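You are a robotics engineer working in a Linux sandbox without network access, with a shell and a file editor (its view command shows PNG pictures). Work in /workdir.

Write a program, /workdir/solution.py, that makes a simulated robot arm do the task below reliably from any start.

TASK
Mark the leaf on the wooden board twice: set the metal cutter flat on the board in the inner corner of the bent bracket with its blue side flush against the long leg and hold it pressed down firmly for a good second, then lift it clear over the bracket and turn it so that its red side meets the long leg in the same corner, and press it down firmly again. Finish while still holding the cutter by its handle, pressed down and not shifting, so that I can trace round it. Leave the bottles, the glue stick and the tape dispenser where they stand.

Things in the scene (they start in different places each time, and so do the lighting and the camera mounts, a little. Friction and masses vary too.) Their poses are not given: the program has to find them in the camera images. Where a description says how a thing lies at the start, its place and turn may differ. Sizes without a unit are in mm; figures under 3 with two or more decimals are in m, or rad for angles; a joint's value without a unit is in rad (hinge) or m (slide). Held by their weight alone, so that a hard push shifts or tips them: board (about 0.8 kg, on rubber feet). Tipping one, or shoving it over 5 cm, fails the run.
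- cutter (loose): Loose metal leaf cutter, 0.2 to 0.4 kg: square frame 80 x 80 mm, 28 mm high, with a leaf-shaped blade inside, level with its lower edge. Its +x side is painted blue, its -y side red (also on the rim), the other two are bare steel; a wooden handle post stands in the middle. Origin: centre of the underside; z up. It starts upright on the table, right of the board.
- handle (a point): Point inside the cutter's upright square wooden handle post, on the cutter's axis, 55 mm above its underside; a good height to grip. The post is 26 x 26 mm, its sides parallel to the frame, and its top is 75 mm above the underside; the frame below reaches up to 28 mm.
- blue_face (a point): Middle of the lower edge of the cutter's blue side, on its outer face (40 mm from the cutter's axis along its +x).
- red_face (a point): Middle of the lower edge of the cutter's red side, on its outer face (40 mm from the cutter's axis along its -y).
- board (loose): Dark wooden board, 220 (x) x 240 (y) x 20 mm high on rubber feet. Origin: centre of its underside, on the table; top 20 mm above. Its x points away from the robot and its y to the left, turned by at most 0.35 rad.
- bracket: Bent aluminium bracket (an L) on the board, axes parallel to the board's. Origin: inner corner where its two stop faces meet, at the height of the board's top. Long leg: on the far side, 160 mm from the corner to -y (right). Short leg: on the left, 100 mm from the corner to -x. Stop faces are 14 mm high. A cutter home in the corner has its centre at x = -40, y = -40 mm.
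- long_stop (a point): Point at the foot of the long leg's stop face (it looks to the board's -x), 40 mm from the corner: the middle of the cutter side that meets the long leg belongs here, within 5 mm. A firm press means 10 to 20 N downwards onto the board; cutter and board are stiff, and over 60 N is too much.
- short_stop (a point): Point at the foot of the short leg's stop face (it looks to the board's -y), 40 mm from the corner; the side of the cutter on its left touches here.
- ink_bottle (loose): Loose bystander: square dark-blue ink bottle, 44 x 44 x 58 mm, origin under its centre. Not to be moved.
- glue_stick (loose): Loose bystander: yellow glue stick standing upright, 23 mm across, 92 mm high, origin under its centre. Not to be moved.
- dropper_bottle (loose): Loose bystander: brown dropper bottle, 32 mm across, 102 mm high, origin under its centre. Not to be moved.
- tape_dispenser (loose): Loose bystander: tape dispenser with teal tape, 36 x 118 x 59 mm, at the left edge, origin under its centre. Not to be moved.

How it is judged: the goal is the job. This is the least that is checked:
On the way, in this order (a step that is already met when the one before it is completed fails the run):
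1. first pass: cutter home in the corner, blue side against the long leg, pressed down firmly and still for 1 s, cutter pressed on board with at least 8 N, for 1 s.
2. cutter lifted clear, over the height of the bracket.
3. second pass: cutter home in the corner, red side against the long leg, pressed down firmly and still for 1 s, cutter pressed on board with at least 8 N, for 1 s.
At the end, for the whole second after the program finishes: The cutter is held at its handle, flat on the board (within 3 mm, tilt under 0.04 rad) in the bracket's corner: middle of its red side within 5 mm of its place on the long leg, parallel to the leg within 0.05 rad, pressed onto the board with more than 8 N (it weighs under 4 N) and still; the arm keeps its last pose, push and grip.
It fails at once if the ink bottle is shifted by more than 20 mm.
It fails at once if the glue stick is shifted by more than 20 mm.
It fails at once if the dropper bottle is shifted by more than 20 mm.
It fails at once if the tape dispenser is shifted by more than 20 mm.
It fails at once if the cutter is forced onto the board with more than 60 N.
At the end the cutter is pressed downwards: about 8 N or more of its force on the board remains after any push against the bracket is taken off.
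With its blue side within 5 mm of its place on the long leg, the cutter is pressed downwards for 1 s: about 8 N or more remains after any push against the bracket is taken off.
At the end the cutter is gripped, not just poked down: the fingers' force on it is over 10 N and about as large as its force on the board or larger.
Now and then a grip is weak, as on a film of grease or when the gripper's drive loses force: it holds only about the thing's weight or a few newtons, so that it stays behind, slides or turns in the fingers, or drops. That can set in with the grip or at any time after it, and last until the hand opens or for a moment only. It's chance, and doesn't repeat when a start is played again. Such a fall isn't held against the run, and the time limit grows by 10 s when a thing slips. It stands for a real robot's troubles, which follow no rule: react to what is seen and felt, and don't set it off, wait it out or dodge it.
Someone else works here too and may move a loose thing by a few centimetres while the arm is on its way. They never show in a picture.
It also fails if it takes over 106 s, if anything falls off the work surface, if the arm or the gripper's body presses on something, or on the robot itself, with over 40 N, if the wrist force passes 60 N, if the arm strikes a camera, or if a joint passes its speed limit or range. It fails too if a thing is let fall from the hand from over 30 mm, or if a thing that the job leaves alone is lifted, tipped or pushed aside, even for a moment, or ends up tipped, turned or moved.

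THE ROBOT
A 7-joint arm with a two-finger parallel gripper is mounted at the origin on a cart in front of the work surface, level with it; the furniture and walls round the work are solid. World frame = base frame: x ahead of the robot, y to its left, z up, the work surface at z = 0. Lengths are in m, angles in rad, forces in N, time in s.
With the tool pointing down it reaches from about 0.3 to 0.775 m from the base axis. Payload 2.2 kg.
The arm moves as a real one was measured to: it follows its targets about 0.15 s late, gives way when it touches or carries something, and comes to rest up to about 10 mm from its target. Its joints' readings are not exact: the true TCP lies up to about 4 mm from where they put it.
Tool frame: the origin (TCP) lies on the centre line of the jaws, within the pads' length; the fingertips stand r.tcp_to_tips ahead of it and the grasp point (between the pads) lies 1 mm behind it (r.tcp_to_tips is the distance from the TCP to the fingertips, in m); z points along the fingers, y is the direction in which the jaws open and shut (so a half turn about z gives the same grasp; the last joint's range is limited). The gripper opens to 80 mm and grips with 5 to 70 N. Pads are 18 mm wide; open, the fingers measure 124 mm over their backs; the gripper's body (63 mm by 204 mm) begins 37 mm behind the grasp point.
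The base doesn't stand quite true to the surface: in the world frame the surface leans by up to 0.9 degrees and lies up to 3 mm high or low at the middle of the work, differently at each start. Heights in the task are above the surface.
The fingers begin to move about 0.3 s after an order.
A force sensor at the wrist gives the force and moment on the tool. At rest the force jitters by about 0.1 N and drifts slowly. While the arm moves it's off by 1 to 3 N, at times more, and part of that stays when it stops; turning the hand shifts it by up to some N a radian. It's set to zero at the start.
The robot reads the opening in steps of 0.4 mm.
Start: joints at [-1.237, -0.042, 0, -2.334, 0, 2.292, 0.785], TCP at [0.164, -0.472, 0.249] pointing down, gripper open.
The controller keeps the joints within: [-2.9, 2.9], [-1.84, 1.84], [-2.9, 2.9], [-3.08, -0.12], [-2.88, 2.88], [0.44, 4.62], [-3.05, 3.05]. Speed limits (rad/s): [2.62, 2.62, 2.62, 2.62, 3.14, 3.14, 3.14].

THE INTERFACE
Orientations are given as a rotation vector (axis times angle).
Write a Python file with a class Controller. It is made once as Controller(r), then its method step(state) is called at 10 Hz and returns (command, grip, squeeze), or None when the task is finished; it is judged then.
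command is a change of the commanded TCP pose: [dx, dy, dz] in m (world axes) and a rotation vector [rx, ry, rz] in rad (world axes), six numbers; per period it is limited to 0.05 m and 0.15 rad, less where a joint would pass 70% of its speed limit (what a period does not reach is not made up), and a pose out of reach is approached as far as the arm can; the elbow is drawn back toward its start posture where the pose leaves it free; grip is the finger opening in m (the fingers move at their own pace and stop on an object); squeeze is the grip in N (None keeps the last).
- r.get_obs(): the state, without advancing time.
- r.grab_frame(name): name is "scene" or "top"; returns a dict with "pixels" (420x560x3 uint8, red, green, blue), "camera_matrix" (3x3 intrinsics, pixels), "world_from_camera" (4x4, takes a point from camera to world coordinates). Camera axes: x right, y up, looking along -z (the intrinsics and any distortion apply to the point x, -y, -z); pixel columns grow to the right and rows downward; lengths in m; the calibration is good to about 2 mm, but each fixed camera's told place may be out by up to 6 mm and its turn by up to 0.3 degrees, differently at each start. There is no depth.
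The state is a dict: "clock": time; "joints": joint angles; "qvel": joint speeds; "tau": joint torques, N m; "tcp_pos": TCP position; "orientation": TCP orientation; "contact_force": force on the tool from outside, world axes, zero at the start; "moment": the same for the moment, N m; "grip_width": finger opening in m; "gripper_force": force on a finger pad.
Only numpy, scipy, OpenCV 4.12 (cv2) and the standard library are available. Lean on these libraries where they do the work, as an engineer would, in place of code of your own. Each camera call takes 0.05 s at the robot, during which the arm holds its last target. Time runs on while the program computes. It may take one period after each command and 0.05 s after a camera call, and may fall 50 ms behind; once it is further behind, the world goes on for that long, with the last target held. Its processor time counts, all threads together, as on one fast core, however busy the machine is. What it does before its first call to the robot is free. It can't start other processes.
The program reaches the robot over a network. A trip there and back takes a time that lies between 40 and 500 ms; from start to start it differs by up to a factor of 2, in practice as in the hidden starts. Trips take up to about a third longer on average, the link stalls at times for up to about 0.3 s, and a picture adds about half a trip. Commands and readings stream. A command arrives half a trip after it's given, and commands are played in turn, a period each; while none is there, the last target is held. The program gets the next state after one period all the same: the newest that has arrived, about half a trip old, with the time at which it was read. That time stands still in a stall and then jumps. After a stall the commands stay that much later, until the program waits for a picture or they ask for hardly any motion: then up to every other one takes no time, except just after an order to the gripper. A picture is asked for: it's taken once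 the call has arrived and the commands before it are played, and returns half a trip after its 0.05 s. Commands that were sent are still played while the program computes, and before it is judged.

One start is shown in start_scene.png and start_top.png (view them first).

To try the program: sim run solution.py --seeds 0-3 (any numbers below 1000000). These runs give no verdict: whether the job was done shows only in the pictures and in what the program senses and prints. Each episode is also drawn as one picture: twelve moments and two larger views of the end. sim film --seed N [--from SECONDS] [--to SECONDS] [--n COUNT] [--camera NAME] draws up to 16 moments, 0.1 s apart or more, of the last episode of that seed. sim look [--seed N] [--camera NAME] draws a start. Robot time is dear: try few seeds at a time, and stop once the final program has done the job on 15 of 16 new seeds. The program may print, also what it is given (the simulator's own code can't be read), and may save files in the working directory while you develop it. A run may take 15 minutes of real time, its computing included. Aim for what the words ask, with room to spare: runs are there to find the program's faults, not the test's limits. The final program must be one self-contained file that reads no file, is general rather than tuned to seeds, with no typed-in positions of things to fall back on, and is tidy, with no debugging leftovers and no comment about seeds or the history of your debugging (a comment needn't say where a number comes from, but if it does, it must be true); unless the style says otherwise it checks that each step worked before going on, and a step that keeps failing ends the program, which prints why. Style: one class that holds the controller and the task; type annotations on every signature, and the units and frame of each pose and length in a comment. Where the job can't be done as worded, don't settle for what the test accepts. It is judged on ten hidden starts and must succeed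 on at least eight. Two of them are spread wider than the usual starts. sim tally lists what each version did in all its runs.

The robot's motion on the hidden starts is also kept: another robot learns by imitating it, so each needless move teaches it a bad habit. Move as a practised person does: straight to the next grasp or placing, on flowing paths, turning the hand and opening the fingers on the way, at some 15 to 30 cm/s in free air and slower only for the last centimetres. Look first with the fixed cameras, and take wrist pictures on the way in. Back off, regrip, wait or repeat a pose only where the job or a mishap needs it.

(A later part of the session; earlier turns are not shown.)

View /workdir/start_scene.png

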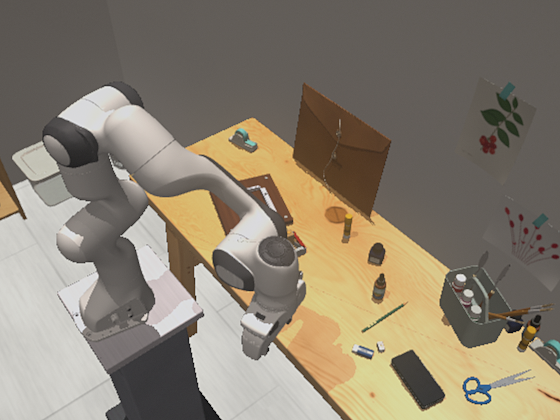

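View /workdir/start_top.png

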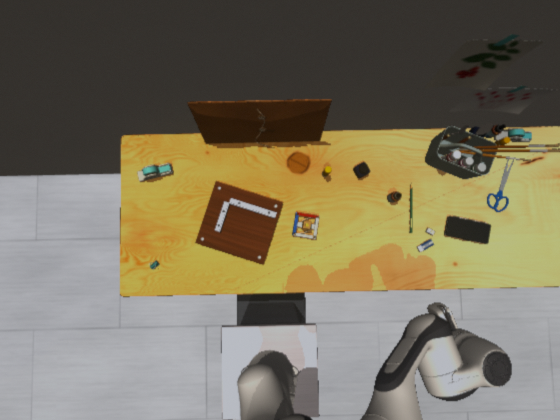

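```bash
cd /workdir; cat > dev/probe.py <<'E'
import numpy as np, cv2, pickle
from scipy.spatial.transform import Rotation as Ro
def unproj(f,uv,z):
    uv=np.atleast_2d(uv); d=np.c_[uv,np.ones(len(uv))]@np.linalg.inv(f['camera_matrix']).T*[1,-1,-1]
    T=f['world_from_camera']; d=d@T[:3,:3].T; return T[:3,3]+d*((z-T[2,3])/d[:,2])[:,None]
def wrap(a): return (a+np.pi)%(2*np.pi)-np.pi
def ori(y): return Ro.from_euler('z',y)*Ro.from_euler('x',np.pi)
class Controller:
    def __init__(s,r): s.r=r; s.g=None; s.log=[]; s.pics=[]; s.tag=''; s.grip=.08
    def step(s,st):
        s.st=st
        if s.g is None:
            s.p=st['tcp_pos'].copy(); s.R=Ro.from_rotvec(st['orientation']); s.yaw=-1.237; s.g=s.run()
        try: p,y=next(s.g)
        except StopIteration:
            pickle.dump((s.log,s.pics),open(f'/workdir/data/probe_{s.key}.pkl','wb')); return None
        R=ori(y); c=np.r_[p-s.p,(R*s.R.inv()).as_rotvec()]; s.p=np.array(p); s.R=R; s.yaw=y
        s.log.append((s.tag,s.p.copy(),y,st))
        return c,s.grip,60
    def mv(s,p,y,T):
        p0,y0=s.p.copy(),s.yaw; n=int(T*10)
        for i in range(1,n+1):
            t=i/n; u=t*t*(3-2*t); yield p0+u*(np.array(p)-p0),y0+u*(y-y0)
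    def wait(s,n):
        for i in range(n): yield s.p,s.yaw
    def pic(s):
        d={n:s.r.grab_frame(n) for n in ('top','scene')}; s.pics.append((s.tag,d,s.r.get_obs())); return d
    def push(s,d,F,v=.002):
        d=np.array(d,float)
        for i in range(40):
            if -(s.st['contact_force']-s.f0)@d>F: break
            yield s.p+v*d,s.yaw
        yield from s.wait(8)
    def run(s):
        f=s.pic()['top']; s.key=int(f['pixels'].sum()); R,G,B=f['pixels'].astype(float).transpose(2,0,1)
        m=((G<60)&(R>G*1.2)).astype('u1'); m[:143]=0; m[:,:130]=0; m[:,330:]=0;m[290:]=0
        m=cv2.morphologyEx(m,cv2.MORPH_OPEN,np.ones((3,3)))
        n,l,st,_=cv2.connectedComponentsWithStats(m); k=1+st[1:,4].argmax(); v,u=np.nonzero(l==k)
        (cx,cy),wh,a=cv2.minAreaRect(unproj(f,np.c_[u,v],.02)[:,:2].astype('f4')*1000); a=np.radians((a+45)%90-45)
        def blob(m):
            m=m.astype('u1'); m[:170]=0; m[290:]=0; m[:,250:][:,150:]=0; m[:,:250]=0
            n,l,st,c=cv2.connectedComponentsWithStats(m); return unproj(f,c[1+st[1:,4].argmax()],.028)[0,:2]
        b=blob(B>R*1.8+10); r=blob((R>4*G)&(R>70)); cy_=wrap(np.arctan2(*(b-r)[::-1])-np.pi/4)
        ex=np.array([np.cos(cy_),np.sin(cy_)]); ey=np.array([-ex[1],ex[0]]); c=(b+r)/2-.018*ex+.018*ey
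        print(c,cy_,cx,cy,a)
        d=wrap(a-cy_); g=min([cy_+k*np.pi/2 for k in range(-4,4)],key=lambda g:abs(g+1.0)+3*(g+d<-1.8)+3*(g+d>1.9))
        s.tag='hover'; yield from s.mv([*c,.13],g,2.5); yield from s.wait(8); s.pic()
        s.tag='down'; yield from s.mv([*c,.057],g,1); yield from s.wait(6); s.pic()
        s.tag='close'; s.grip=0; yield from s.wait(15); s.pic()
        s.tag='lift'; yield from s.mv([*c,.13],g,1); yield from s.wait(6)
        ex=np.array([np.cos(a),np.sin(a),0]); ey=np.array([-ex[1],ex[0],0]); h=np.array([cx/1e3,cy/1e3,0])-.008*(ex+ey)
        for k in range(2):
            s.tag='carry'; yield from s.mv(h+[0,0,.115],g+d+k*np.pi/2,2); yield from s.wait(8); s.pic(); s.f0=s.st['contact_force'].copy()
            s.tag='land'; yield from s.mv(h+[0,0,.09],s.yaw,.6); yield from s.push([0,0,-1],4)
            s.tag='x'; yield from s.push(ex,7)
            s.tag='y'; yield from s.push(ey,7)
            s.tag='press'; yield from s.push([0,0,-1],13); s.pic()
            s.tag='up'; yield from s.mv(h+[0,0,.115],s.yaw,1)
E
sim run dev/probe.py --seeds 0-0; python3 - <<'E'
import pickle,glob,numpy as np
from scipy.spatial.transform import Rotation as Ro
np.set_printoptions(precision=1,suppress=True,linewidth=200,floatmode='fixed')
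log,pics=pickle.load(open(glob.glob('data/probe_*')[0],'rb'))
for tag,p,y,st in log:
    e=(Ro.from_rotvec(st['orientation'])*(Ro.from_euler('z',y)*Ro.from_euler('x',np.pi)).inv()).as_rotvec()
    print(tag,'%.2f'%st['clock'],p*1e3,(st['tcp_pos']-p)*1e3,np.round(e*1e3).astype(int),st['contact_force'],(st['moment']*100).astype(int),'%.1f %.0f'%(st['grip_width']*1e3,st['gripper_force']))
E
```

```text
seed 0: ran (42.0 s)
  peaks (forces smoothed over 0.04 s; joint_speed as a share of its limit): {'wrist_N': 19.53, 'joint_speed': 0.37}
  printed:
    [ 0.56563992 -0.15471101] -0.13137814059870223 461.21063232421875 144.6502685546875 -0.34250009304738455
seed 0 drawn, picture: /workdir/pics/film_15_0.png
1 run
hover 0.00 [ 165.3 -469.8  247.8] [-1.9 -1.5  0.6] [ 2  1 -5] [0.0 0.0 0.0] [0 0 0] 80.5 0
hover 0.80 [ 170.7 -465.5  246.2] [-7.3 -5.7  2.1] [  2   1 -20] [-0.2  0.1  0.3] [0 0 0] 80.5 0
hover 0.90 [ 179.4 -458.7  243.6] [-16.0 -12.6   4.7] [  2   1 -44] [-0.0  0.0  0.2] [0 0 0] 80.5 0
hover 1.00 [ 191.0 -449.5  240.2] [-27.6 -21.7   8.1] [  2   1 -76] [-0.0  0.0 -0.1] [0 0 0] 80.5 0
hover 1.10 [ 205.3 -438.3  236.0] [-41.8 -32.9  12.2] [   2    1 -115] [-0.2 -0.1 -0.0] [-1  1  0] 80.5 0
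hover 1.20 [ 221.8 -425.3  231.1] [-56.7 -44.5  16.3] [   4    2 -156] [-0.1  0.4 -0.1] [-4  7  0] 80.5 0
hover 1.28 [ 240.4 -410.7  225.7] [-70.6 -55.5  19.9] [   8    4 -196] [-1.7 -0.3  0.5] [-4  7  0] 80.1 0
hover 1.40 [ 260.6 -394.8  219.7] [-79.7 -63.3  21.9] [  15    9 -225] [-0.5  1.3 -0.5] [-4  3  0] 80.1 0
hover 1.50 [ 282.3 -377.7  213.3] [-89.3 -71.4  24.3] [  21   14 -254] [-0.2  0.9  0.1] [-4  2  0] 80.1 0
hover 1.59 [ 305.0 -359.8  206.7] [-98.9 -79.9  26.6] [  23   18 -284] [-1.3  0.8  0.9] [-6  4  0] 80.1 0
hover 1.69 [ 328.5 -341.3  199.7] [-105.9  -86.1   28.2] [  24   21 -307] [-0.5 -0.7 -0.7] [-4  1  0] 80.1 0
hover 1.80 [ 352.5 -322.5  192.7] [-110.3  -89.7   29.4] [  22   24 -321] [-1.9  0.7 -0.4] [-6  2  0] 80.1 0
hover 1.90 [ 376.6 -303.5  185.6] [-114.4  -92.1   31.1] [  19   25 -333] [ 0.0 -0.5  0.0] [-5  0  0] 80.1 0
hover 1.99 [ 400.6 -284.6  178.6] [-119.0  -94.1   33.7] [  16   25 -345] [-0.4  0.6  0.3] [-3  0  0] 80.1 0
hover 2.10 [ 424.1 -266.1  171.6] [-119.2  -91.3   36.2] [  10   24 -342] [-1.3  0.2  1.5] [0 2 0] 80.1 0
hover 2.18 [ 446.8 -248.2  165.0] [-123.7  -92.4   39.2] [   6   21 -352] [-2.8  0.6 -0.6] [0 3 0] 80.1 0
hover 2.30 [ 468.4 -231.2  158.6] [-119.1  -85.9   38.7] [   5   16 -337] [-1.1  1.5  1.7] [0 2 1] 80.1 0
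hover 2.40 [ 488.7 -215.3  152.6] [-117.2  -81.1   37.1] [   7   10 -331] [-1.4 -0.1 -1.3] [1 6 0] 80.1 0
hover 2.50 [ 507.3 -200.7  147.2] [-113.0  -76.0   35.8] [  10    6 -319] [-2.4 -0.1 -0.5] [2 6 0] 80.1 0
hover 2.60 [ 523.8 -187.6  142.3] [-107.0  -70.8   34.6] [  11    4 -298] [-2.3 -1.4 -0.1] [0 6 0] 80.1 0
hover 2.70 [ 538.0 -176.4  138.1] [-99.3 -64.7  32.6] [  11    3 -271] [-1.8  1.2 -1.2] [0 7 1] 80.1 0
hover 2.80 [ 549.7 -167.3  134.7] [-89.9 -57.4  29.8] [  12    2 -241] [-0.3 -0.1 -1.8] [0 7 1] 80.1 0
hover 2.89 [ 558.3 -160.5  132.2] [-80.4 -50.0  26.8] [  12    3 -211] [-1.8 -2.1  0.9] [0 7 1] 80.1 0
hover 3.00 [ 563.8 -156.2  130.6] [-65.8 -39.0  22.2] [  13    2 -170] [-3.0 -2.8  0.8] [-1  8  1] 80.1 0
hover 3.11 [ 565.6 -154.7  130.0] [-49.4 -26.8  17.1] [  13   -1 -127] [-0.6  1.1 -0.1] [-1  7  1] 80.1 0
hover 3.20 [ 565.6 -154.7  130.0] [-35.7 -16.5  12.8] [ 13  -4 -94] [-2.3 -1.2 -0.1] [0 8 1] 80.1 0
hover 3.30 [ 565.6 -154.7  130.0] [-23.1  -7.1   8.8] [ 14  -7 -65] [-1.5 -0.9 -0.4] [1 7 2] 80.1 0
hover 3.40 [ 565.6 -154.7  130.0] [-13.5  -0.8   5.5] [ 14 -10 -45] [-2.3 -0.9  0.4] [2 8 2] 80.1 0
hover 3.48 [ 565.6 -154.7  130.0] [-7.9  2.2  3.4] [ 14 -12 -34] [-1.8  0.4 -0.4] [1 8 2] 80.1 0
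hover 3.60 [ 565.6 -154.7  130.0] [-4.0  3.0  1.5] [ 12 -12 -24] [-2.4 -0.3 -0.8] [0 9 2] 80.1 0
hover 3.70 [ 565.6 -154.7  130.0] [-3.4  1.7  1.1] [  8 -12 -20] [-2.4 -0.9  0.1] [-1 14  1] 80.1 0
hover 3.80 [ 565.6 -154.7  130.0] [-3.4  0.4  1.0] [  4 -11 -18] [-2.2 -1.0  0.1] [-2 13  2] 80.1 0
hover 3.89 [ 565.6 -154.7  130.0] [-3.4 -0.1  0.8] [  1 -10 -16] [-2.3 -0.7 -0.4] [-1 13  2] 80.1 0
down 3.99 [ 565.6 -154.7  128.0] [-3.3 -0.3  2.6] [ -2  -9 -14] [-2.3 -0.3  0.1] [ 0 13  2] 80.1 0
down 4.92 [ 565.6 -154.7  122.4] [-2.9 -1.3  7.3] [-11  -6  -8] [-2.4 -0.9 -0.2] [ 0 12  1] 80.1 0
down 5.03 [ 565.6 -154.7  114.2] [-2.9 -1.3 15.5] [-11  -6  -8] [-2.4 -0.6 -0.2] [ 1 12  1] 80.1 0
down 5.13 [ 565.6 -154.7  104.3] [-2.9 -1.3 25.4] [-11  -6  -8] [-2.5 -0.9 -0.0] [ 1 12  1] 80.1 0
down 5.22 [ 565.6 -154.7   93.5] [-2.9 -1.3 36.2] [-11  -5  -8] [-2.2 -0.7 -0.1] [ 0 12  1] 80.1 0
down 5.33 [ 565.6 -154.7   82.7] [-3.2 -1.5 46.4] [-11  -4  -9] [-2.1 -0.8 -0.0] [ 0 10  1] 80.1 0
down 5.42 [ 565.6 -154.7   72.8] [-4.2 -1.3 53.3] [-10   1  -9] [-2.4 -0.3 -0.2] [0 8 2] 80.1 0
down 5.53 [ 565.6 -154.7   64.6] [-6.8 -0.5 53.5] [-7 13 -8] [-2.6 -1.2  1.3] [ 0 11  1] 80.1 0
down 5.62 [ 565.6 -154.7   59.0] [-8.1  0.2 48.8] [-5 19 -8] [-2.9 -0.4  0.6] [0 9 2] 80.1 0
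down 5.72 [ 565.6 -154.7   57.0] [-8.8  0.5 39.5] [-3 21 -8] [-1.5 -1.7  0.9] [0 8 1] 80.1 0
down 5.83 [ 565.6 -154.7   57.0] [-9.3  0.6 28.6] [-2 21 -8] [-2.0 -1.6  0.3] [0 9 1] 80.1 0
down 5.92 [ 565.6 -154.7   57.0] [-9.3  0.6 19.5] [-1 20 -9] [-1.8 -1.1  0.6] [-1  8  1] 80.1 0
down 6.03 [ 565.6 -154.7   57.0] [-8.9  0.6 10.5] [-1 20 -8] [-2.2 -0.4  0.5] [0 9 2] 80.1 0
down 6.13 [ 565.6 -154.7   57.0] [-8.3  0.4  4.2] [-1 19 -8] [-2.8 -0.9 -0.4] [0 8 1] 80.1 0
down 6.22 [ 565.6 -154.7   57.0] [-7.6  0.2  1.9] [-2 19 -8] [-2.6 -1.3 -0.4] [-1  8  2] 80.1 0
down 6.32 [ 565.6 -154.7   57.0] [-6.9  0.0  1.8] [-2 18 -8] [-2.7 -1.1  0.3] [0 9 2] 80.1 0
close 6.42 [ 565.6 -154.7   57.0] [-6.1 -0.1  2.3] [-2 17 -8] [-2.5 -0.9 -0.3] [-1  7  1] 80.1 0
close 7.36 [ 565.6 -154.7   57.0] [-6.0 -0.1  2.0] [-2 17 -8] [-2.2 -0.8 -0.0] [0 8 1] 80.1 0
close 7.45 [ 565.6 -154.7   57.0] [-6.0 -0.1  2.0] [-2 17 -8] [-2.2 -0.8  0.3] [0 9 1] 80.1 0
close 7.57 [ 565.6 -154.7   57.0] [-6.0 -0.1  2.0] [-2 17 -8] [-2.3 -0.7  0.2] [0 9 2] 80.1 0
close 7.65 [ 565.6 -154.7   57.0] [-6.0 -0.1  2.0] [-2 17 -8] [-2.3 -0.8  0.2] [0 8 2] 80.1 0
close 7.76 [ 565.6 -154.7   57.0] [-6.0 -0.2  2.0] [-2 18 -8] [-2.3 -0.5 -0.0] [0 9 1] 80.1 0
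close 7.86 [ 565.6 -154.7   57.0] [-6.0 -0.2  1.9] [-2 18 -8] [-2.3 -0.7  0.1] [0 8 1] 77.1 0
close 7.95 [ 565.6 -154.7   57.0] [-6.0 -0.1  1.9] [-1 18 -8] [-2.2 -0.5  0.1] [0 8 1] 69.2 0
close 8.06 [ 565.6 -154.7   57.0] [-5.9 -0.0  1.8] [-1 18 -8] [-2.2 -0.6 -0.1] [0 9 1] 58.6 0
close 8.14 [ 565.6 -154.7   57.0] [-5.9 -0.1  1.8] [-1 18 -8] [-2.3 -0.7  0.3] [0 8 1] 50.3 0
close 8.26 [ 565.6 -154.7   57.0] [-5.9 -0.1  1.8] [-1 18 -8] [-1.9 -0.7  0.2] [0 8 2] 38.6 0
close 8.34 [ 565.6 -154.7   57.0] [-5.9 -0.1  1.7] [-1 18 -8] [-2.5 -0.6  0.4] [-1  9  1] 30.2 0
close 8.46 [ 565.6 -154.7   57.0] [-5.9 -0.4  1.8] [-1 18 -8] [-2.6 -0.8  0.5] [ 6 13  3] 25.7 60
close 8.56 [ 565.6 -154.7   57.0] [-5.9 -0.4  1.7] [-1 18 -8] [-2.9 -0.7  1.6] [ 9 25  3] 25.7 60
close 8.66 [ 565.6 -154.7   57.0] [-5.8 -0.4  1.7] [-1 18 -8] [-3.3 -0.9  1.3] [ 8 27  3] 25.7 60
lift 8.76 [ 565.6 -154.7   59.0] [-5.8 -0.4 -0.3] [-1 18 -8] [-3.1 -0.6  1.7] [ 7 27  3] 25.7 60
lift 9.72 [ 565.6 -154.7   64.6] [-5.6 -0.4 -5.8] [-1 18 -8] [-3.5 -0.7  1.7] [10 28  2] 25.7 60
lift 9.82 [ 565.6 -154.7   72.8] [ -5.6  -0.4 -14.0] [-1 18 -8] [-3.3 -0.7  1.7] [ 9 27  2] 25.7 60
lift 9.93 [ 565.6 -154.7   82.7] [ -5.6  -0.4 -24.0] [-1 18 -8] [-3.5 -0.7  1.7] [ 9 27  3] 25.7 60
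lift 10.03 [ 565.6 -154.7   93.5] [ -5.5  -0.4 -34.7] [-1 18 -8] [-3.0 -0.7 -0.1] [ 7 22  3] 25.7 60
lift 10.13 [ 565.6 -154.7  104.3] [ -5.2  -0.4 -45.3] [ 0 17 -8] [-2.3 -0.7 -3.5] [ 0 12  1] 25.7 60
lift 10.23 [ 565.6 -154.7  114.2] [ -3.8  -0.5 -54.1] [-1 14 -8] [-3.4 -0.1 -3.6] [ 0 14  1] 25.7 60
lift 10.33 [ 565.6 -154.7  122.4] [ -0.7  -1.4 -57.7] [-3  5 -8] [-1.7 -1.0 -4.6] [ 1 12  1] 25.7 60
lift 10.43 [ 565.6 -154.7  128.0] [  2.8  -2.5 -54.1] [-6 -7 -8] [-1.6 -0.5 -3.3] [0 9 2] 25.7 60
lift 10.53 [ 565.6 -154.7  130.0] [  4.9  -3.3 -44.4] [ -9 -13  -8] [-1.5 -1.2 -2.5] [ 0 13  1] 25.7 60
lift 10.63 [ 565.6 -154.7  130.0] [  5.8  -3.6 -32.0] [-10 -13  -8] [-1.1 -2.3 -2.6] [ 0 14  0] 25.7 60
lift 10.72 [ 565.6 -154.7  130.0] [  6.0  -3.6 -22.1] [-10 -12  -8] [-1.6 -1.5 -2.2] [ 0 13  1] 25.7 60
lift 10.82 [ 565.6 -154.7  130.0] [  5.6  -3.4 -14.0] [-10 -11  -8] [-2.4 -1.9 -2.9] [ 1 15  1] 25.7 60
lift 10.93 [ 565.6 -154.7  130.0] [ 4.9 -3.2 -8.4] [-10  -9  -8] [-2.0 -1.4 -2.9] [ 1 15  1] 25.7 60
lift 11.03 [ 565.6 -154.7  130.0] [ 4.2 -3.1 -6.4] [-10  -8  -8] [-2.2 -1.1 -2.5] [ 1 14  1] 25.7 60
lift 11.13 [ 565.6 -154.7  130.0] [ 3.5 -2.9 -6.7] [-10  -7  -8] [-2.4 -1.2 -3.1] [ 2 16  1] 25.7 60
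carry 11.23 [ 564.8 -152.6  129.9] [ 3.7 -4.9 -7.1] [-9 -6 -7] [-2.4 -0.4 -3.3] [ 1 16  1] 25.7 60
carry 11.32 [ 562.4 -146.5  129.6] [  6.0 -11.0  -6.9] [-9 -5 -2] [-2.5 -0.7 -3.2] [ 1 15  1] 25.7 60
carry 11.43 [ 558.7 -136.8  129.1] [  9.8 -20.7  -6.4] [-9 -5  4] [-2.2 -0.9 -3.1] [ 1 13  1] 25.7 60
carry 11.53 [ 553.7 -124.1  128.4] [ 14.7 -33.4  -5.8] [-10  -5  14] [-2.4 -0.9 -3.2] [ 1 14  2] 25.7 60
carry 11.62 [ 547.7 -108.7  127.7] [ 20.7 -48.6  -5.0] [-9 -5 25] [-2.6 -1.2 -3.1] [-1 13  1] 25.7 60
carry 11.73 [540.9 -91.1 126.8] [ 27.2 -64.1  -4.8] [-8 -3 39] [-1.2 -2.1 -2.7] [-7 10  1] 25.7 60
carry 11.82 [533.3 -71.7 125.8] [ 33.1 -78.5  -5.1] [-5  1 58] [-3.1 -2.1 -2.5] [-10   8   1] 25.7 60
carry 11.93 [525.3 -51.0 124.7] [ 37.5 -88.6  -5.5] [-1  8 77] [-0.5 -2.7 -3.0] [-8  7  2] 25.7 60
carry 12.03 [516.9 -29.5 123.6] [ 41.4 -97.9  -5.1] [ 1 16 90] [-1.9 -2.3 -3.6] [-8  5  1] 25.7 60
carry 12.13 [508.3  -7.5 122.5] [  42.9 -102.2   -4.5] [ 2 27 97] [-1.8 -1.5 -3.9] [-3  7  2] 25.7 60
carry 12.23 [499.7  14.6 121.4] [  44.4 -105.9   -3.8] [  3  33 103] [-2.2 -0.8 -2.3] [-4  4  1] 25.7 60
carry 12.32 [491.3  36.1 120.3] [  46.4 -110.7   -3.4] [  3  35 108] [-1.7 -0.6 -3.4] [-2  3  1] 25.7 60
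carry 12.43 [483.3  56.8 119.2] [  44.8 -106.5   -3.8] [  3  36 107] [-3.2 -0.2 -2.1] [-1  3  1] 25.7 60
carry 12.53 [475.8  76.2 118.2] [  43.6 -103.8   -4.0] [  3  36 105] [-2.5  2.0 -1.9] [0 3 1] 25.7 60
carry 12.63 [468.9  93.8 117.3] [ 41.4 -98.9  -4.1] [  3  36 102] [-3.1  0.2 -1.8] [0 5 1] 25.7 60
carry 12.72 [462.9 109.2 116.6] [ 39.1 -93.9  -4.1] [ 3 36 99] [-2.4 -1.0 -2.2] [2 4 1] 25.7 60
carry 12.83 [458.0 121.9 115.9] [ 34.3 -83.1  -4.3] [ 3 36 90] [-3.8 -0.1 -2.0] [3 4 0] 25.7 60
carry 12.93 [454.2 131.6 115.4] [ 30.2 -73.8  -4.5] [ 2 35 82] [-2.1 -1.4 -3.4] [3 5 0] 25.7 60
carry 13.03 [451.8 137.7 115.1] [ 24.4 -60.7  -4.9] [ 2 35 71] [-1.5 -2.0 -3.1] [5 6 0] 25.7 60
carry 13.12 [451.0 139.8 115.0] [ 18.5 -46.8  -5.4] [ 1 34 60] [-3.2  0.7 -2.5] [6 6 0] 25.7 60
carry 13.22 [451.0 139.8 115.0] [ 11.6 -30.4  -6.1] [ 1 34 45] [-2.7 -0.4 -3.0] [6 6 1] 25.7 60
carry 13.33 [451.0 139.8 115.0] [  6.0 -17.2  -6.6] [ 0 33 33] [-1.9 -0.0 -3.1] [8 7 1] 25.7 60
carry 13.43 [451.0 139.8 115.0] [ 2.3 -8.3 -6.9] [ 0 33 23] [-2.9  0.6 -2.1] [9 7 0] 25.7 60
carry 13.53 [451.0 139.8 115.0] [ 0.0 -2.8 -7.2] [-1 32 16] [-2.4  1.1 -3.6] [10  7  1] 25.7 60
carry 13.63 [451.0 139.8 115.0] [-0.9 -0.7 -7.2] [-1 32 12] [-2.3  0.0 -3.0] [6 7 1] 25.7 60
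carry 13.73 [451.0 139.8 115.0] [-0.8 -0.9 -7.2] [-1 32 10] [-1.9 -0.3 -2.8] [2 4 1] 25.7 60
carry 13.82 [451.0 139.8 115.0] [-0.6 -1.4 -7.1] [-1 32  9] [-2.2 -0.6 -2.9] [1 4 1] 25.7 60
carry 13.93 [451.0 139.8 115.0] [-0.5 -1.9 -7.2] [-2 31  8] [-1.9 -0.8 -2.7] [1 4 1] 25.7 60
land 14.03 [451.0 139.8 113.1] [-0.4 -2.1 -5.4] [-2 31  8] [-2.2 -0.2 -2.8] [3 4 1] 25.7 60
land 14.97 [451.0 139.8 108.5] [-0.4 -2.1 -0.8] [-5 30  9] [-2.0 -0.4 -3.0] [2 5 1] 25.7 60
land 15.07 [451.0 139.8 102.5] [-0.4 -2.1  5.3] [-5 30  9] [-2.0 -0.5 -2.9] [2 4 1] 25.7 60
land 15.17 [451.0 139.8  96.5] [-0.4 -2.1 11.3] [-5 30  9] [-2.2 -0.4 -2.8] [2 5 1] 25.7 60
land 15.27 [451.0 139.8  91.9] [-0.4 -2.2 15.8] [-5 30  9] [-1.8 -0.5 -2.9] [3 3 1] 25.7 60
land 15.38 [451.0 139.8  90.0] [-1.1 -2.5 17.0] [-5 30  9] [-1.6 -0.7 -2.7] [2 2 1] 25.7 60
land 15.47 [451.0 139.8  88.0] [-2.7 -3.1 17.6] [-6 29  9] [-1.9 -0.5 -2.8] [3 4 2] 25.7 60
land 15.57 [451.0 139.8  86.0] [-4.5 -3.6 16.8] [-5 27  9] [-2.3 -1.1 -2.1] [2 6 1] 25.7 60
land 15.67 [451.0 139.8  84.0] [-5.6 -3.8 14.5] [-5 27 10] [-1.2 -0.5 -3.2] [3 7 1] 25.7 60
land 15.78 [451.0 139.8  82.0] [-6.0 -3.8 10.7] [-4 27  9] [-1.8 -0.1 -3.4] [3 5 1] 25.7 60
land 15.87 [451.0 139.8  80.0] [-6.2 -3.9  9.1] [-3 27  9] [-1.8  0.0 -3.6] [3 5 1] 25.7 60
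land 15.97 [451.0 139.8  78.0] [-6.2 -4.0  8.9] [-3 26  9] [-1.9 -0.1 -3.4] [3 5 1] 25.7 60
land 16.07 [451.0 139.8  76.0] [-6.1 -4.0  9.7] [-3 25  9] [-1.9 -0.5 -2.6] [2 6 1] 25.7 60
land 16.17 [451.0 139.8  74.0] [-6.1 -4.0 10.6] [-3 25  9] [-2.0 -0.6 -2.7] [2 4 1] 25.7 60
land 16.27 [451.0 139.8  72.0] [-6.3 -4.0 10.8] [-4 24  9] [-1.9 -0.7 -2.8] [3 6 1] 25.7 60
land 16.37 [451.0 139.8  72.0] [-6.1 -4.0  9.3] [-3 23  9] [-2.6 -1.2  2.1] [19 16  4] 25.7 60
land 16.40 [451.0 139.8  72.0] [-5.8 -4.0  9.4] [-3 22  9] [-2.6 -0.8 -0.9] [4 9 2] 25.7 60
land 16.58 [451.0 139.8  72.0] [-5.3 -3.9  9.2] [-3 19  9] [-3.3 -1.0  4.0] [12 37  4] 25.7 60
land 16.68 [451.0 139.8  72.0] [-5.0 -3.8  9.1] [-3 17 10] [-3.6 -0.9  6.1] [16 45  5] 25.7 60
land 16.77 [451.0 139.8  72.0] [-4.7 -3.8  9.1] [-3 15 10] [-3.7 -1.0  6.8] [20 50  4] 25.7 60
land 16.88 [451.0 139.8  72.0] [-4.6 -3.7  9.1] [-3 15 10] [-3.4 -0.9  6.4] [22 50  5] 25.7 60
land 16.97 [451.0 139.8  72.0] [-4.5 -3.7  9.1] [-3 15 10] [-3.6 -1.2  6.3] [23 49  5] 25.7 60
land 17.07 [451.0 139.8  72.0] [-4.5 -3.7  9.1] [-4 14 10] [-3.5 -0.7  6.4] [25 49  5] 25.7 60
x 17.18 [452.9 139.1  72.0] [-6.3 -3.0  9.1] [-4 14 11] [-3.3 -0.8  6.6] [27 49  5] 25.7 60
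x 17.27 [454.8 138.5  72.0] [-8.2 -2.3  9.1] [-4 14 11] [-3.3 -0.8  6.6] [28 50  5] 25.7 60
x 17.38 [456.6 137.8  72.0] [-10.1  -1.7   9.1] [-5 14 11] [-3.3 -1.0  6.7] [29 51  5] 25.7 60
x 17.48 [458.5 137.1  72.0] [-11.9  -1.0   9.1] [-5 13 11] [-3.4 -0.5  6.9] [30 53  4] 25.7 60
x 17.57 [460.4 136.4  72.0] [-13.7  -0.3   9.1] [-5 13 11] [-3.9 -0.4  6.5] [44 58  5] 25.7 60
x 17.67 [462.3 135.8  72.0] [-15.5   0.3   9.1] [-5 13 11] [-4.2  0.0  6.2] [53 65  7] 25.7 60
x 17.77 [464.2 135.1  72.0] [-16.4   0.7   9.1] [-5 12 10] [-3.9  0.5  5.6] [56 65  7] 25.7 60
x 17.88 [466.1 134.4  72.0] [-16.3   0.7   9.1] [-5 10  8] [-3.6  0.5  5.7] [55 68  8] 25.7 60
x 17.97 [467.9 133.8  72.0] [-16.2   0.8   9.1] [-5  9  6] [-3.9  0.6  6.7] [56 69  7] 25.7 60
x 18.07 [469.8 133.1  72.0] [-15.9   0.9   9.1] [-5  7  3] [-3.6  0.6  6.6] [55 72  7] 25.7 60
x 18.18 [471.7 132.4  72.0] [-15.5   1.1   9.1] [-5  5  1] [-3.9 -0.5  5.9] [54 73  7] 25.7 60
x 18.27 [473.6 131.7  72.0] [-15.6   1.3   9.2] [-5  3 -1] [-3.9 -0.0  6.5] [52 74  5] 25.7 60
x 18.38 [475.5 131.1  72.0] [-15.9   1.5   9.0] [-5  2 -2] [-7.2 -0.2 11.1] [ 54 164  20] 25.7 60
x 18.48 [477.4 130.4  72.0] [-17.7   2.2   9.0] [-5  2 -2] [-8.0  0.1  9.7] [ 65 182  16] 25.7 60
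x 18.57 [479.2 129.7  72.0] [-19.5   2.8   9.1] [-5  2 -1] [-9.1  0.8  9.1] [ 80 200  17] 25.7 60
x 18.68 [479.2 129.7  72.0] [-19.4   2.8   9.0] [-5  2  0] [-10.7   1.1   9.7] [ 89 239  19] 25.7 60
x 18.77 [479.2 129.7  72.0] [-19.2   2.7   9.1] [-4  2  1] [-12.6   1.4  10.2] [ 98 274  21] 25.7 60
x 18.88 [479.2 129.7  72.0] [-18.2   2.5   9.1] [-4  1  1] [-11.2   2.1   8.6] [ 95 246  17] 25.7 60
x 18.97 [479.2 129.7  72.0] [-16.1   1.9   9.0] [-3  0  0] [-11.1   2.0   8.8] [ 96 248  15] 25.7 60
< truncated lines 157-195 >
...167.4  66.0] [ -9.6 -11.2  15.3] [-4  2 11] [-9.6 -7.1 15.2] [-105  226   -2] 25.7 60
press 22.98 [492.7 167.4  66.0] [ -9.6 -11.2  15.3] [-4  2 11] [-10.2  -7.1  16.1] [-105  231   -2] 25.7 60
press 23.07 [492.7 167.4  66.0] [ -9.6 -11.2  15.3] [-4  2 11] [-10.1  -7.5  16.2] [-104  231   -3] 25.7 60
press 23.18 [492.7 167.4  66.0] [ -9.6 -11.2  15.3] [-5  2 11] [-10.5  -7.4  16.2] [-103  231   -3] 25.7 60
press 23.27 [492.7 167.4  66.0] [ -9.6 -11.2  15.3] [-5  2 11] [-10.3  -7.1  15.9] [-103  232   -3] 25.7 60
up 23.37 [491.5 166.6  67.4] [ -8.4 -10.4  13.9] [-5  2 11] [-10.2  -7.3  16.5] [-102  231   -3] 25.7 60
up 24.51 [488.3 164.5  71.1] [-5.3 -8.4 10.2] [-5  2 11] [-10.4  -7.6  16.4] [-99 232  -4] 25.7 60
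up 24.62 [483.7 161.4  76.6] [-0.6 -5.3  4.7] [-5  2 11] [-10.5  -7.1  16.2] [-100  233   -3] 25.7 60
up 24.72 [478.0 157.7  83.2] [ 5.1 -1.5 -2.0] [-5  2 11] [-10.5  -7.4  16.1] [-100  233   -4] 25.7 60
up 24.80 [471.8 153.6  90.5] [11.2  2.6 -9.2] [-5  2 11] [-10.3  -6.8  16.3] [-96 234  -4] 25.7 60
up 24.92 [465.7 149.5  97.8] [ 17.4   6.6 -16.5] [-5  2 11] [-10.7  -6.6  16.2] [-82 237  -3] 25.7 60
up 25.02 [460.0 145.8 104.4] [ 23.0  10.3 -23.1] [-5  2 11] [-7.6 -4.4 12.6] [-38 170  -1] 25.7 60
up 25.10 [455.3 142.7 109.9] [ 27.5  13.4 -28.5] [-5  2 11] [-4.5 -1.6  7.5] [22 97  0] 25.7 60
up 25.22 [452.2 140.6 113.6] [ 29.2  15.3 -31.6] [-5  3 11] [-0.4 -0.4 -0.2] [22 -3  0] 25.7 60
up 25.32 [451.0 139.8 115.0] [ 25.7  13.4 -32.5] [-7  7  9] [-2.1 -0.7 -3.4] [6 7 1] 25.7 60
carry 25.42 [451.0 139.8 115.0] [ 20.1   9.3 -29.2] [-9  8 -6] [-2.3  0.4 -4.1] [ 1 11  0] 25.7 60
carry 25.52 [451.0 139.8 115.0] [ 15.4   5.8 -22.5] [ -8   2 -42] [-1.3 -1.4 -4.2] [ 1 11  1] 25.7 60
carry 25.62 [451.0 139.8 115.0] [ 10.9   3.1 -15.3] [ -7  -3 -96] [-1.7 -1.0 -3.0] [ 2 11  0] 25.7 60
carry 25.71 [451.0 139.8 115.0] [  6.9   1.1 -10.2] [  -7   -6 -165] [-3.1 -0.5 -2.5] [ 1 15  1] 25.7 60
carry 25.82 [451.0 139.8 115.0] [ 3.4 -0.3 -6.8] [  -6   -7 -247] [-2.6 -0.6 -2.7] [ 2 15  0] 25.7 60
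carry 25.92 [451.0 139.8 115.0] [ 2.2 -0.6 -6.5] [  -6   -7 -335] [-2.1 -0.2 -3.0] [ 4 15  0] 25.7 60
carry 26.02 [451.0 139.8 115.0] [ 1.8 -0.8 -6.8] [  -6   -7 -415] [-2.4 -0.8 -2.7] [ 2 14  0] 25.7 60
carry 26.10 [451.0 139.8 115.0] [ 1.8 -0.8 -6.8] [  -6   -7 -492] [-2.0 -0.9 -2.1] [ 2 14  0] 25.7 60
carry 26.22 [451.0 139.8 115.0] [ 1.8 -0.8 -6.8] [  -6   -7 -541] [-2.7 -0.0 -3.6] [ 3 13  0] 25.7 60
carry 26.31 [451.0 139.8 115.0] [ 1.8 -0.9 -6.8] [  -6   -7 -592] [-2.0 -0.7 -3.5] [ 1 14  0] 25.7 60
carry 26.42 [451.0 139.8 115.0] [ 1.8 -0.8 -6.8] [  -5   -7 -617] [-1.6 -1.7 -3.0] [ 0 15  1] 25.7 60
carry 26.51 [451.0 139.8 115.0] [ 1.8 -0.7 -6.8] [  -3   -6 -644] [-2.0 -0.4 -2.9] [ 0 15  1] 25.7 60
carry 26.62 [451.0 139.8 115.0] [ 1.7 -0.5 -6.7] [  -1   -5 -642] [-3.6 -0.6 -2.3] [-2 15  2] 25.7 60
carry 26.72 [451.0 139.8 115.0] [ 1.7 -0.3 -6.7] [   0   -3 -635] [-3.2 -1.7 -3.0] [-3 16  2] 25.7 60
carry 26.82 [451.0 139.8 115.0] [ 1.7 -0.1 -6.7] [   2   -2 -615] [-4.3 -2.0 -3.2] [-4 16  2] 25.7 60
carry 26.92 [451.0 139.8 115.0] [ 1.6  0.1 -6.6] [   4   -1 -583] [-2.8 -1.2 -3.5] [-6 16  3] 25.7 60
carry 26.92 [451.0 139.8 115.0] [ 1.6  0.1 -6.6] [   4   -1 -651] [-2.8 -1.2 -3.5] [-6 16  3] 25.7 60
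carry 26.92 [451.0 139.8 115.0] [ 1.6  0.1 -6.6] [   4   -1 -702] [-2.8 -1.2 -3.5] [-6 16  3] 25.7 60
carry 27.22 [451.0 139.8 115.0] [ 1.6  0.5 -6.4] [   9    1 -419] [-2.9 -3.0 -3.1] [-10  16   6] 25.7 60
carry 27.32 [451.0 139.8 115.0] [ 1.7  0.4 -6.3] [   9    1 -389] [-2.3 -2.6 -3.4] [-13  15   5] 25.7 60
carry 27.42 [451.0 139.8 115.0] [ 1.6  0.6 -6.3] [   9    1 -348] [-3.1 -3.0 -2.8] [-13  15   1] 25.7 60
carry 27.52 [451.0 139.8 115.0] [ 1.5  1.0 -6.3] [   9    0 -279] [-1.8 -2.1 -2.5] [-12  16   3] 25.7 60
carry 27.62 [451.0 139.8 115.0] [ 1.5  1.0 -6.2] [  10    0 -206] [-2.3 -2.9 -2.4] [-14  15   3] 25.7 60
carry 27.71 [451.0 139.8 115.0] [ 1.6  0.8 -6.2] [  10    0 -146] [-3.0 -3.1 -2.6] [-15  15   4] 25.7 60
carry 27.82 [451.0 139.8 115.0] [ 1.7  0.6 -6.2] [ 11   0 -88] [-2.0 -3.2 -2.8] [-16  14   4] 25.7 60
carry 27.91 [451.0 139.8 115.0] [ 1.7  0.6 -6.2] [ 11  -1 -55] [-1.7 -4.2 -3.2] [-16  14   4] 25.7 60
carry 28.02 [451.0 139.8 115.0] [ 1.7  0.6 -6.2] [ 11  -1 -34] [-2.1 -3.4 -3.0] [-16  14   4] 25.7 60
carry 28.11 [451.0 139.8 115.0] [ 1.7  0.6 -6.2] [ 11  -1 -27] [-2.3 -3.7 -3.2] [-17  15   4] 25.7 60
land 28.22 [451.0 139.8 113.1] [ 1.7  0.6 -4.3] [ 11  -1 -23] [-2.5 -3.3 -2.9] [-17  14   4] 25.7 60
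land 29.32 [451.0 139.8 108.5] [1.8 0.2 0.3] [ 11  -1 -18] [-2.2 -3.5 -2.8] [-17  14   4] 25.7 60
land 29.42 [451.0 139.8 102.5] [1.8 0.2 6.3] [ 11  -1 -18] [-2.0 -3.5 -2.8] [-17  14   4] 25.7 60
land 29.52 [451.0 139.8  96.5] [ 1.8  0.2 12.3] [ 11  -1 -18] [-2.3 -3.3 -2.9] [-16  14   4] 25.7 60
land 29.62 [451.0 139.8  91.9] [ 1.7  0.1 16.9] [ 10  -1 -18] [-2.6 -3.1 -3.2] [-15  12   4] 25.7 60
land 29.72 [451.0 139.8  90.0] [ 0.8 -0.4 18.1] [ 10   1 -19] [-2.1 -3.5 -3.2] [-15  10   3] 25.7 60
land 29.81 [451.0 139.8  88.0] [-1.1 -1.3 18.6] [  8   5 -19] [-2.3 -2.7 -2.4] [-16  11   4] 25.7 60
land 29.90 [451.0 139.8  86.0] [-3.4 -1.9 17.7] [  6  12 -19] [-1.8 -3.3 -3.7] [-16  12   3] 25.7 60
land 30.02 [451.0 139.8  84.0] [-5.7 -2.5 14.1] [  3  21 -19] [-2.3 -3.6 -3.3] [-16  11   4] 25.7 60
land 30.11 [451.0 139.8  82.0] [-6.6 -2.7 11.3] [  3  24 -19] [-2.9 -4.0 -2.9] [-15  10   4] 25.7 60
land 30.15 [451.0 139.8  80.0] [-6.7 -2.8 11.5] [  3  24 -19] [-3.0 -3.9 -2.8] [-15   9   4] 25.7 60
land 30.15 [451.0 139.8  78.0] [-6.7 -2.8 13.5] [  3  24 -19] [-3.0 -3.9 -2.8] [-15   9   4] 25.7 60
land 30.42 [451.0 139.8  76.0] [-6.8 -2.9 10.2] [  3  23 -19] [-1.8 -3.7 -2.9] [-15   8   4] 25.7 60
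land 30.52 [451.0 139.8  74.0] [-6.9 -2.9 11.0] [  3  22 -19] [-2.0 -3.8 -2.8] [-15   8   4] 25.7 60
land 30.62 [451.0 139.8  72.0] [-6.9 -2.9 12.0] [  3  22 -19] [-2.5 -3.6 -2.7] [-14   8   4] 25.7 60
land 30.72 [451.0 139.8  70.0] [-7.0 -3.0 12.7] [  2  22 -19] [-2.9 -3.2 -3.0] [-15   8   4] 25.7 60
land 30.82 [451.0 139.8  68.0] [-6.5 -2.8 14.1] [  3  20 -19] [-2.6 -3.8 -0.1] [-23  14   2] 25.7 60
land 30.91 [451.0 139.8  68.0] [-6.4 -2.7 13.9] [  3  18 -18] [-3.5 -3.9  2.7] [-36  25   0] 25.7 60
land 31.01 [451.0 139.8  68.0] [-6.0 -2.6 13.8] [  3  17 -18] [-3.6 -3.6  4.3] [-40  29   1] 25.7 60
land 31.12 [451.0 139.8  68.0] [-5.6 -2.5 13.6] [  3  14 -18] [-4.0 -4.1  6.1] [-45  31   0] 25.7 60
land 31.21 [451.0 139.8  68.0] [-5.2 -2.4 13.5] [  3  12 -18] [-4.3 -3.8  8.3] [-51  34   0] 25.7 60
land 31.31 [451.0 139.8  68.0] [-4.8 -2.3 13.4] [  3  10 -18] [-4.1 -3.6  9.8] [-57  38   0] 25.7 60
land 31.42 [451.0 139.8  68.0] [-4.4 -2.2 13.3] [  3   8 -17] [-4.4 -4.0 10.5] [-58  38   0] 25.7 60
land 31.52 [451.0 139.8  68.0] [-4.4 -2.2 13.3] [  3   8 -17] [-4.8 -4.0 10.5] [-59  42  -2] 25.7 60
land 31.62 [451.0 139.8  68.0] [-4.4 -2.2 13.2] [  3   8 -17] [-5.0 -4.1 11.0] [-58  47  -3] 25.7 60
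x 31.72 [452.9 139.1  68.0] [-6.3 -1.5 13.2] [  2   8 -17] [-5.1 -3.7 11.1] [-58  51  -3] 25.7 60
x 31.81 [454.8 138.5  68.0] [-8.2 -0.8 13.2] [  2   7 -17] [-5.4 -3.6 11.7] [-57  54  -5] 25.7 60
x 31.92 [456.6 137.8  68.0] [-10.1  -0.1  13.2] [  2   7 -16] [-5.6 -3.7 11.6] [-58  57  -6] 25.7 60
x 32.02 [458.5 137.1  68.0] [-12.0   0.5  13.2] [  2   7 -16] [-5.5 -3.8 11.7] [-54  56  -4] 25.7 60
x 32.12 [460.4 136.4  68.0] [-13.8   1.2  13.2] [  1   7 -16] [-5.7 -3.7 11.8] [-55  58  -5] 25.7 60
x 32.23 [462.3 135.8  68.0] [-15.5   1.8  13.2] [  1   7 -16] [-4.6 -3.0  9.3] [-36  37   0] 25.7 60
x 32.31 [464.2 135.1  68.0] [-16.5   2.2  13.2] [  1   6 -16] [-3.8 -3.4  8.6] [-35  37   1] 25.7 60
x 32.42 [466.1 134.4  68.0] [-16.3   2.3  13.1] [  1   4 -15] [-4.7 -3.0  9.7] [-36  36   0] 25.7 60
x 32.52 [467.9 133.8  68.0] [-16.0   2.3  13.1] [  1   2 -15] [-4.4 -2.8  9.4] [-38  37   0] 25.7 60
x 32.62 [469.8 133.1  68.0] [-15.7   2.3  13.0] [  1   0 -15] [-4.3 -3.2  9.8] [-39  38   0] 25.7 60
x 32.72 [471.7 132.4  68.0] [-15.6   2.5  13.0] [  1  -1 -15] [-4.1 -2.9  9.9] [-40  42   0] 25.7 60
x 32.82 [473.6 131.7  68.0] [-15.6   2.6  12.9] [  1  -3 -14] [-4.4 -3.1 10.1] [-41  46  -1] 25.7 60
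x 32.90 [475.5 131.1  68.0] [-15.8   2.8  12.9] [  1  -4 -14] [-4.4 -2.9  9.8] [-41  52  -1] 25.7 60
x 33.01 [477.4 130.4  68.0] [-15.7   2.9  12.9] [  1  -6 -14] [-5.1 -3.1 10.0] [-40  64  -2] 25.7 60
x 33.12 [479.2 129.7  68.0] [-15.5   2.9  12.9] [  1  -8 -14] [-4.3 -2.4 10.5] [-39  78  -2] 25.7 60
x 33.22 [481.1 129.1  68.0] [-15.6   3.0  12.9] [  1  -9 -13] [-4.1 -2.5 11.0] [-38  93  -1] 25.7 60
x 33.33 [483.0 128.4  68.0] [-15.5   3.0  12.9] [  1 -11 -12] [-4.4 -3.1 11.1] [-33 109   0] 25.7 60
x 33.41 [484.9 127.7  68.0] [-15.9   3.2  12.9] [  1 -12 -12] [-4.8 -3.1 11.2] [-31 121  -1] 25.7 60
x 33.51 [486.8 127.0  68.0] [-15.9   3.3  12.9] [  1 -14 -12] [-5.4 -2.7 11.9] [-28 136  -1] 25.7 60
x 33.61 [488.7 126.4  68.0] [-16.0   3.4  13.0] [  1 -15 -11] [-4.7 -2.9 11.9] [-25 142  -1] 25.7 60
x 33.72 [490.5 125.7  68.0] [-16.0   3.4  13.0] [  0 -16 -11] [-4.9 -2.9 11.5] [-23 143   0] 25.7 60
x 33.82 [492.4 125.0  68.0] [-16.1   3.4  13.0] [  0 -16 -10] [-4.1 -3.3 12.1] [-20 144   0] 25.7 60
x 33.92 [494.3 124.4  68.0] [-16.1   3.5  12.9] [ -1 -15  -9] [-7.9 -1.7 14.7] [ 33 222   8] 25.7 60
x 34.02 [496.2 123.7  68.0] [-17.9   4.2  12.9] [ -2 -12  -7] [-8.6 -2.0 13.2] [  1 198   6] 25.7 60
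x 34.12 [496.2 123.7  68.0] [-17.7   4.1  12.9] [ -3 -10  -5] [-9.5 -2.1 12.9] [ -3 208   8] 25.7 60
x 34.22 [496.2 123.7  68.0] [-17.5   4.1  13.0] [-3 -9 -3] [-11.4  -1.9  12.9] [  0 228  16] 25.7 60
x 34.32 [496.2 123.7  68.0] [-17.3   3.9  13.0] [-4 -7  1] [-12.7  -1.8  12.8] [  5 247  23] 25.7 60
x 34.42 [496.2 123.7  68.0] [-17.1   3.7  13.0] [-4 -5  4] [-14.6  -1.6  13.7] [ 12 270  27] 25.7 60
x 34.52 [496.2 123.7  68.0] [-15.8   3.3  13.0] [-4 -5  5] [-12.0  -0.9  12.4] [ 13 233  22] 25.7 60
x 34.62 [496.2 123.7  68.0] [-13.6   2.8  13.0] [-4 -7  5] [-12.6  -1.4  13.3] [ 12 240  23] 25.7 60
x 34.70 [496.2 123.7  68.0] [-12.8   2.6  13.0] [-4 -6  5] [-12.6  -1.5  13.7] [  8 243  23] 25.7 60
x 34.82 [496.2 123.7  68.0] [-12.7   2.6  13.0] [-4 -6  5] [-12.6  -1.6  13.2] [  7 236  22] 25.7 60
y 34.92 [496.9 125.6  68.0] [-13.4   0.7  13.0] [-4 -6  5] [-12.4  -1.5  13.3] [  8 236  22] 25.7 60
y 35.01 [497.5 127.4  68.0] [-14.1  -1.2  13.0] [-4 -6  5] [-12.3  -1.6  13.2] [  8 236  21] 25.7 60
y 35.10 [498.2 129.3  68.0] [-14.8  -3.0  13.0] [-4 -6  5] [-12.3  -1.4  13.5] [  8 236  23] 25.7 60
y 35.20 [498.9 131.2  68.0] [-15.4  -4.9  13.0] [-4 -6  5] [-12.5  -1.4  13.3] [  8 235  22] 25.7 60
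y 35.32 [499.6 133.1  68.0] [-16.1  -6.8  13.0] [-4 -6  5] [-13.0  -1.7  13.3] [  4 247  23] 25.7 60
y 35.42 [500.2 135.0  68.0] [-16.7  -8.7  13.0] [-5 -5  5] [-13.9  -2.2  13.6] [ -6 260  23] 25.7 60
y 35.51 [500.9 136.9  68.0] [-17.3 -10.6  13.1] [-5 -3  5] [-14.4  -2.9  13.8] [-16 271  24] 25.7 60
y 35.62 [501.6 138.8  68.0] [-17.1 -12.2  13.1] [-5 -3  5] [-12.9  -5.3  13.0] [-72 227  22] 25.7 60
y 35.72 [502.2 140.6  68.0] [-16.2 -13.7  13.0] [-5 -4  5] [-12.9  -5.2  12.9] [-75 229  23] 25.7 60
y 35.81 [502.9 142.5  68.0] [-15.8 -15.1  13.0] [-5 -5  5] [-12.1  -5.1  12.9] [-79 231  23] 25.7 60
y 35.92 [503.6 144.4  68.0] [-15.5 -15.6  13.1] [-5 -5  7] [-13.0  -5.5  13.4] [-78 230  20] 25.7 60
y 36.02 [504.3 146.3  68.0] [-15.5 -15.5  13.1] [-5 -5 11] [-12.8  -5.8  13.2] [-75 230   0] 25.7 60
y 36.12 [504.9 148.2  68.0] [-15.5 -15.8  13.1] [-4 -4 12] [-13.1  -5.6  13.4] [-78 233 -13] 25.7 60
y 36.22 [505.6 150.1  68.0] [-15.6 -16.1  13.1] [-4 -4 12] [-13.4  -6.0  13.1] [-79 233 -13] 25.7 60
y 36.33 [506.3 151.9  68.0] [-15.7 -16.2  13.2] [-4 -4 12] [-12.8  -5.9  12.9] [-79 232 -13] 25.7 60
y 36.42 [506.9 153.8  68.0] [-15.8 -16.4  13.2] [-4 -4 12] [-13.5  -5.0  12.8] [-79 233 -13] 25.7 60
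y 36.52 [507.6 155.7  68.0] [-15.8 -16.4  13.2] [-4 -4 12] [-12.1  -5.9  12.7] [-79 232 -13] 25.7 60
y 36.62 [508.3 157.6  68.0] [-15.8 -16.4  13.2] [-4 -4 12] [-13.1  -5.1  13.3] [-78 233 -13] 25.7 60
y 36.71 [509.0 159.5  68.0] [-15.8 -16.5  13.2] [-4 -4 12] [-13.1  -5.6  12.8] [-79 233 -12] 25.7 60
y 36.82 [509.6 161.4  68.0] [-15.8 -16.4  13.3] [-4 -4 12] [-12.8  -5.9  13.0] [-79 233 -13] 25.7 60
y 36.92 [510.3 163.2  68.0] [-15.8 -16.4  13.3] [-4 -4 12] [-12.5  -5.2  13.1] [-79 233 -12] 25.7 60
y 37.01 [510.3 163.2  68.0] [-15.2 -14.7  13.3] [-4 -4 12] [-11.0  -9.5  12.0] [-180  195   -6] 25.7 60
y 37.12 [510.3 163.2  68.0] [-14.0 -14.2  13.3] [-4 -4 12] [-12.3  -7.9  12.8] [-127  215   -1] 25.7 60
y 37.23 [510.3 163.2  68.0] [-12.8 -13.6  13.3] [-4 -4 13] [-11.7  -9.4  13.1] [-151  205    0] 25.7 60
y 37.32 [510.3 163.2  68.0] [-11.7 -12.9  13.3] [-4 -4 13] [-11.1 -10.0  12.7] [-167  195    0] 25.7 60
y 37.41 [510.3 163.2  68.0] [-10.6 -12.1  13.3] [-4 -5 14] [-10.7  -9.9  13.3] [-174  191    2] 25.7 60
y 37.52 [510.3 163.2  68.0] [ -9.9 -11.7  13.3] [-4 -4 14] [-11.1 -10.2  13.3] [-173  193    1] 25.7 60
y 37.62 [510.3 163.2  68.0] [ -9.9 -11.7  13.3] [-4 -4 14] [-11.0  -9.9  13.2] [-172  191    2] 25.7 60
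y 37.72 [510.3 163.2  68.0] [ -9.9 -11.7  13.3] [-4 -4 14] [-11.1  -9.9  13.1] [-173  190    1] 25.7 60
press 37.81 [510.3 163.2  68.0] [ -9.9 -11.6  13.3] [-4 -4 14] [-11.2 -10.0  13.3] [-173  190    2] 25.7 60
press 37.92 [510.3 163.2  68.0] [ -9.9 -11.6  13.3] [-4 -4 14] [-10.9 -10.3  13.2] [-175  190    1] 25.7 60
press 38.02 [510.3 163.2  68.0] [ -9.9 -11.7  13.3] [-4 -4 14] [-11.1 -10.1  13.1] [-175  190    1] 25.7 60
press 38.12 [510.3 163.2  68.0] [ -9.9 -11.6  13.3] [-4 -4 14] [-11.2 -10.1  13.0] [-175  190    2] 25.7 60
press 38.21 [510.3 163.2  68.0] [ -9.9 -11.6  13.3] [-4 -4 14] [-11.0 -10.0  13.2] [-176  189    1] 25.7 60
press 38.32 [510.3 163.2  68.0] [ -9.9 -11.6  13.3] [-4 -4 14] [-11.1  -9.9  13.3] [-176  189    2] 25.7 60
press 38.41 [510.3 163.2  68.0] [ -9.9 -11.6  13.3] [-4 -4 14] [-10.9 -10.3  13.3] [-176  189    1] 25.7 60
press 38.52 [510.3 163.2  68.0] [ -9.9 -11.6  13.3] [-4 -4 14] [-11.1 -10.2  13.2] [-176  189    1] 25.7 60
up 38.62 [508.6 162.6  69.3] [ -8.2 -11.0  12.0] [-4 -4 14] [-11.0 -10.1  13.4] [-177  189    1] 25.7 60
up 39.55 [504.1 160.8  72.9] [-3.7 -9.2  8.4] [-4 -4 14] [-11.0 -10.2  13.1] [-177  189    1] 25.7 60
up 39.65 [497.5 158.2  78.2] [ 2.9 -6.6  3.1] [-4 -4 14] [-11.2 -10.2  13.1] [-177  188    1] 25.7 60
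up 39.74 [489.4 155.0  84.5] [11.0 -3.4 -3.2] [-4 -4 14] [-10.9 -10.1  13.2] [-177  189    2] 25.7 60
up 39.85 [480.6 151.5  91.5] [ 19.8   0.1 -10.2] [-4 -4 14] [-10.7 -10.2  13.2] [-176  183    1] 25.7 60
up 39.96 [471.9 148.1  98.5] [ 28.5   3.5 -17.2] [-4 -4 14] [-10.2  -9.6  12.8] [-171  165    1] 25.7 60
up 40.05 [463.8 144.9 104.8] [ 36.4   6.7 -23.6] [-4 -4 14] [-5.5 -7.9  8.8] [-137   58    1] 25.7 60
up 40.15 [457.2 142.2 110.1] [ 42.6   9.3 -28.8] [-4 -4 14] [-0.6 -4.2  2.7] [-52 -35   5] 25.7 60
up 40.25 [452.6 140.5 113.7] [ 43.2  10.9 -32.0] [-5  0 16] [-1.7 -3.2 -0.1] [-18 -14   6] 25.7 60
up 40.35 [451.0 139.8 115.0] [ 36.0   9.7 -32.4] [-7  7 16] [-1.5 -3.5 -3.6] [-10  13   3] 25.7 60
```

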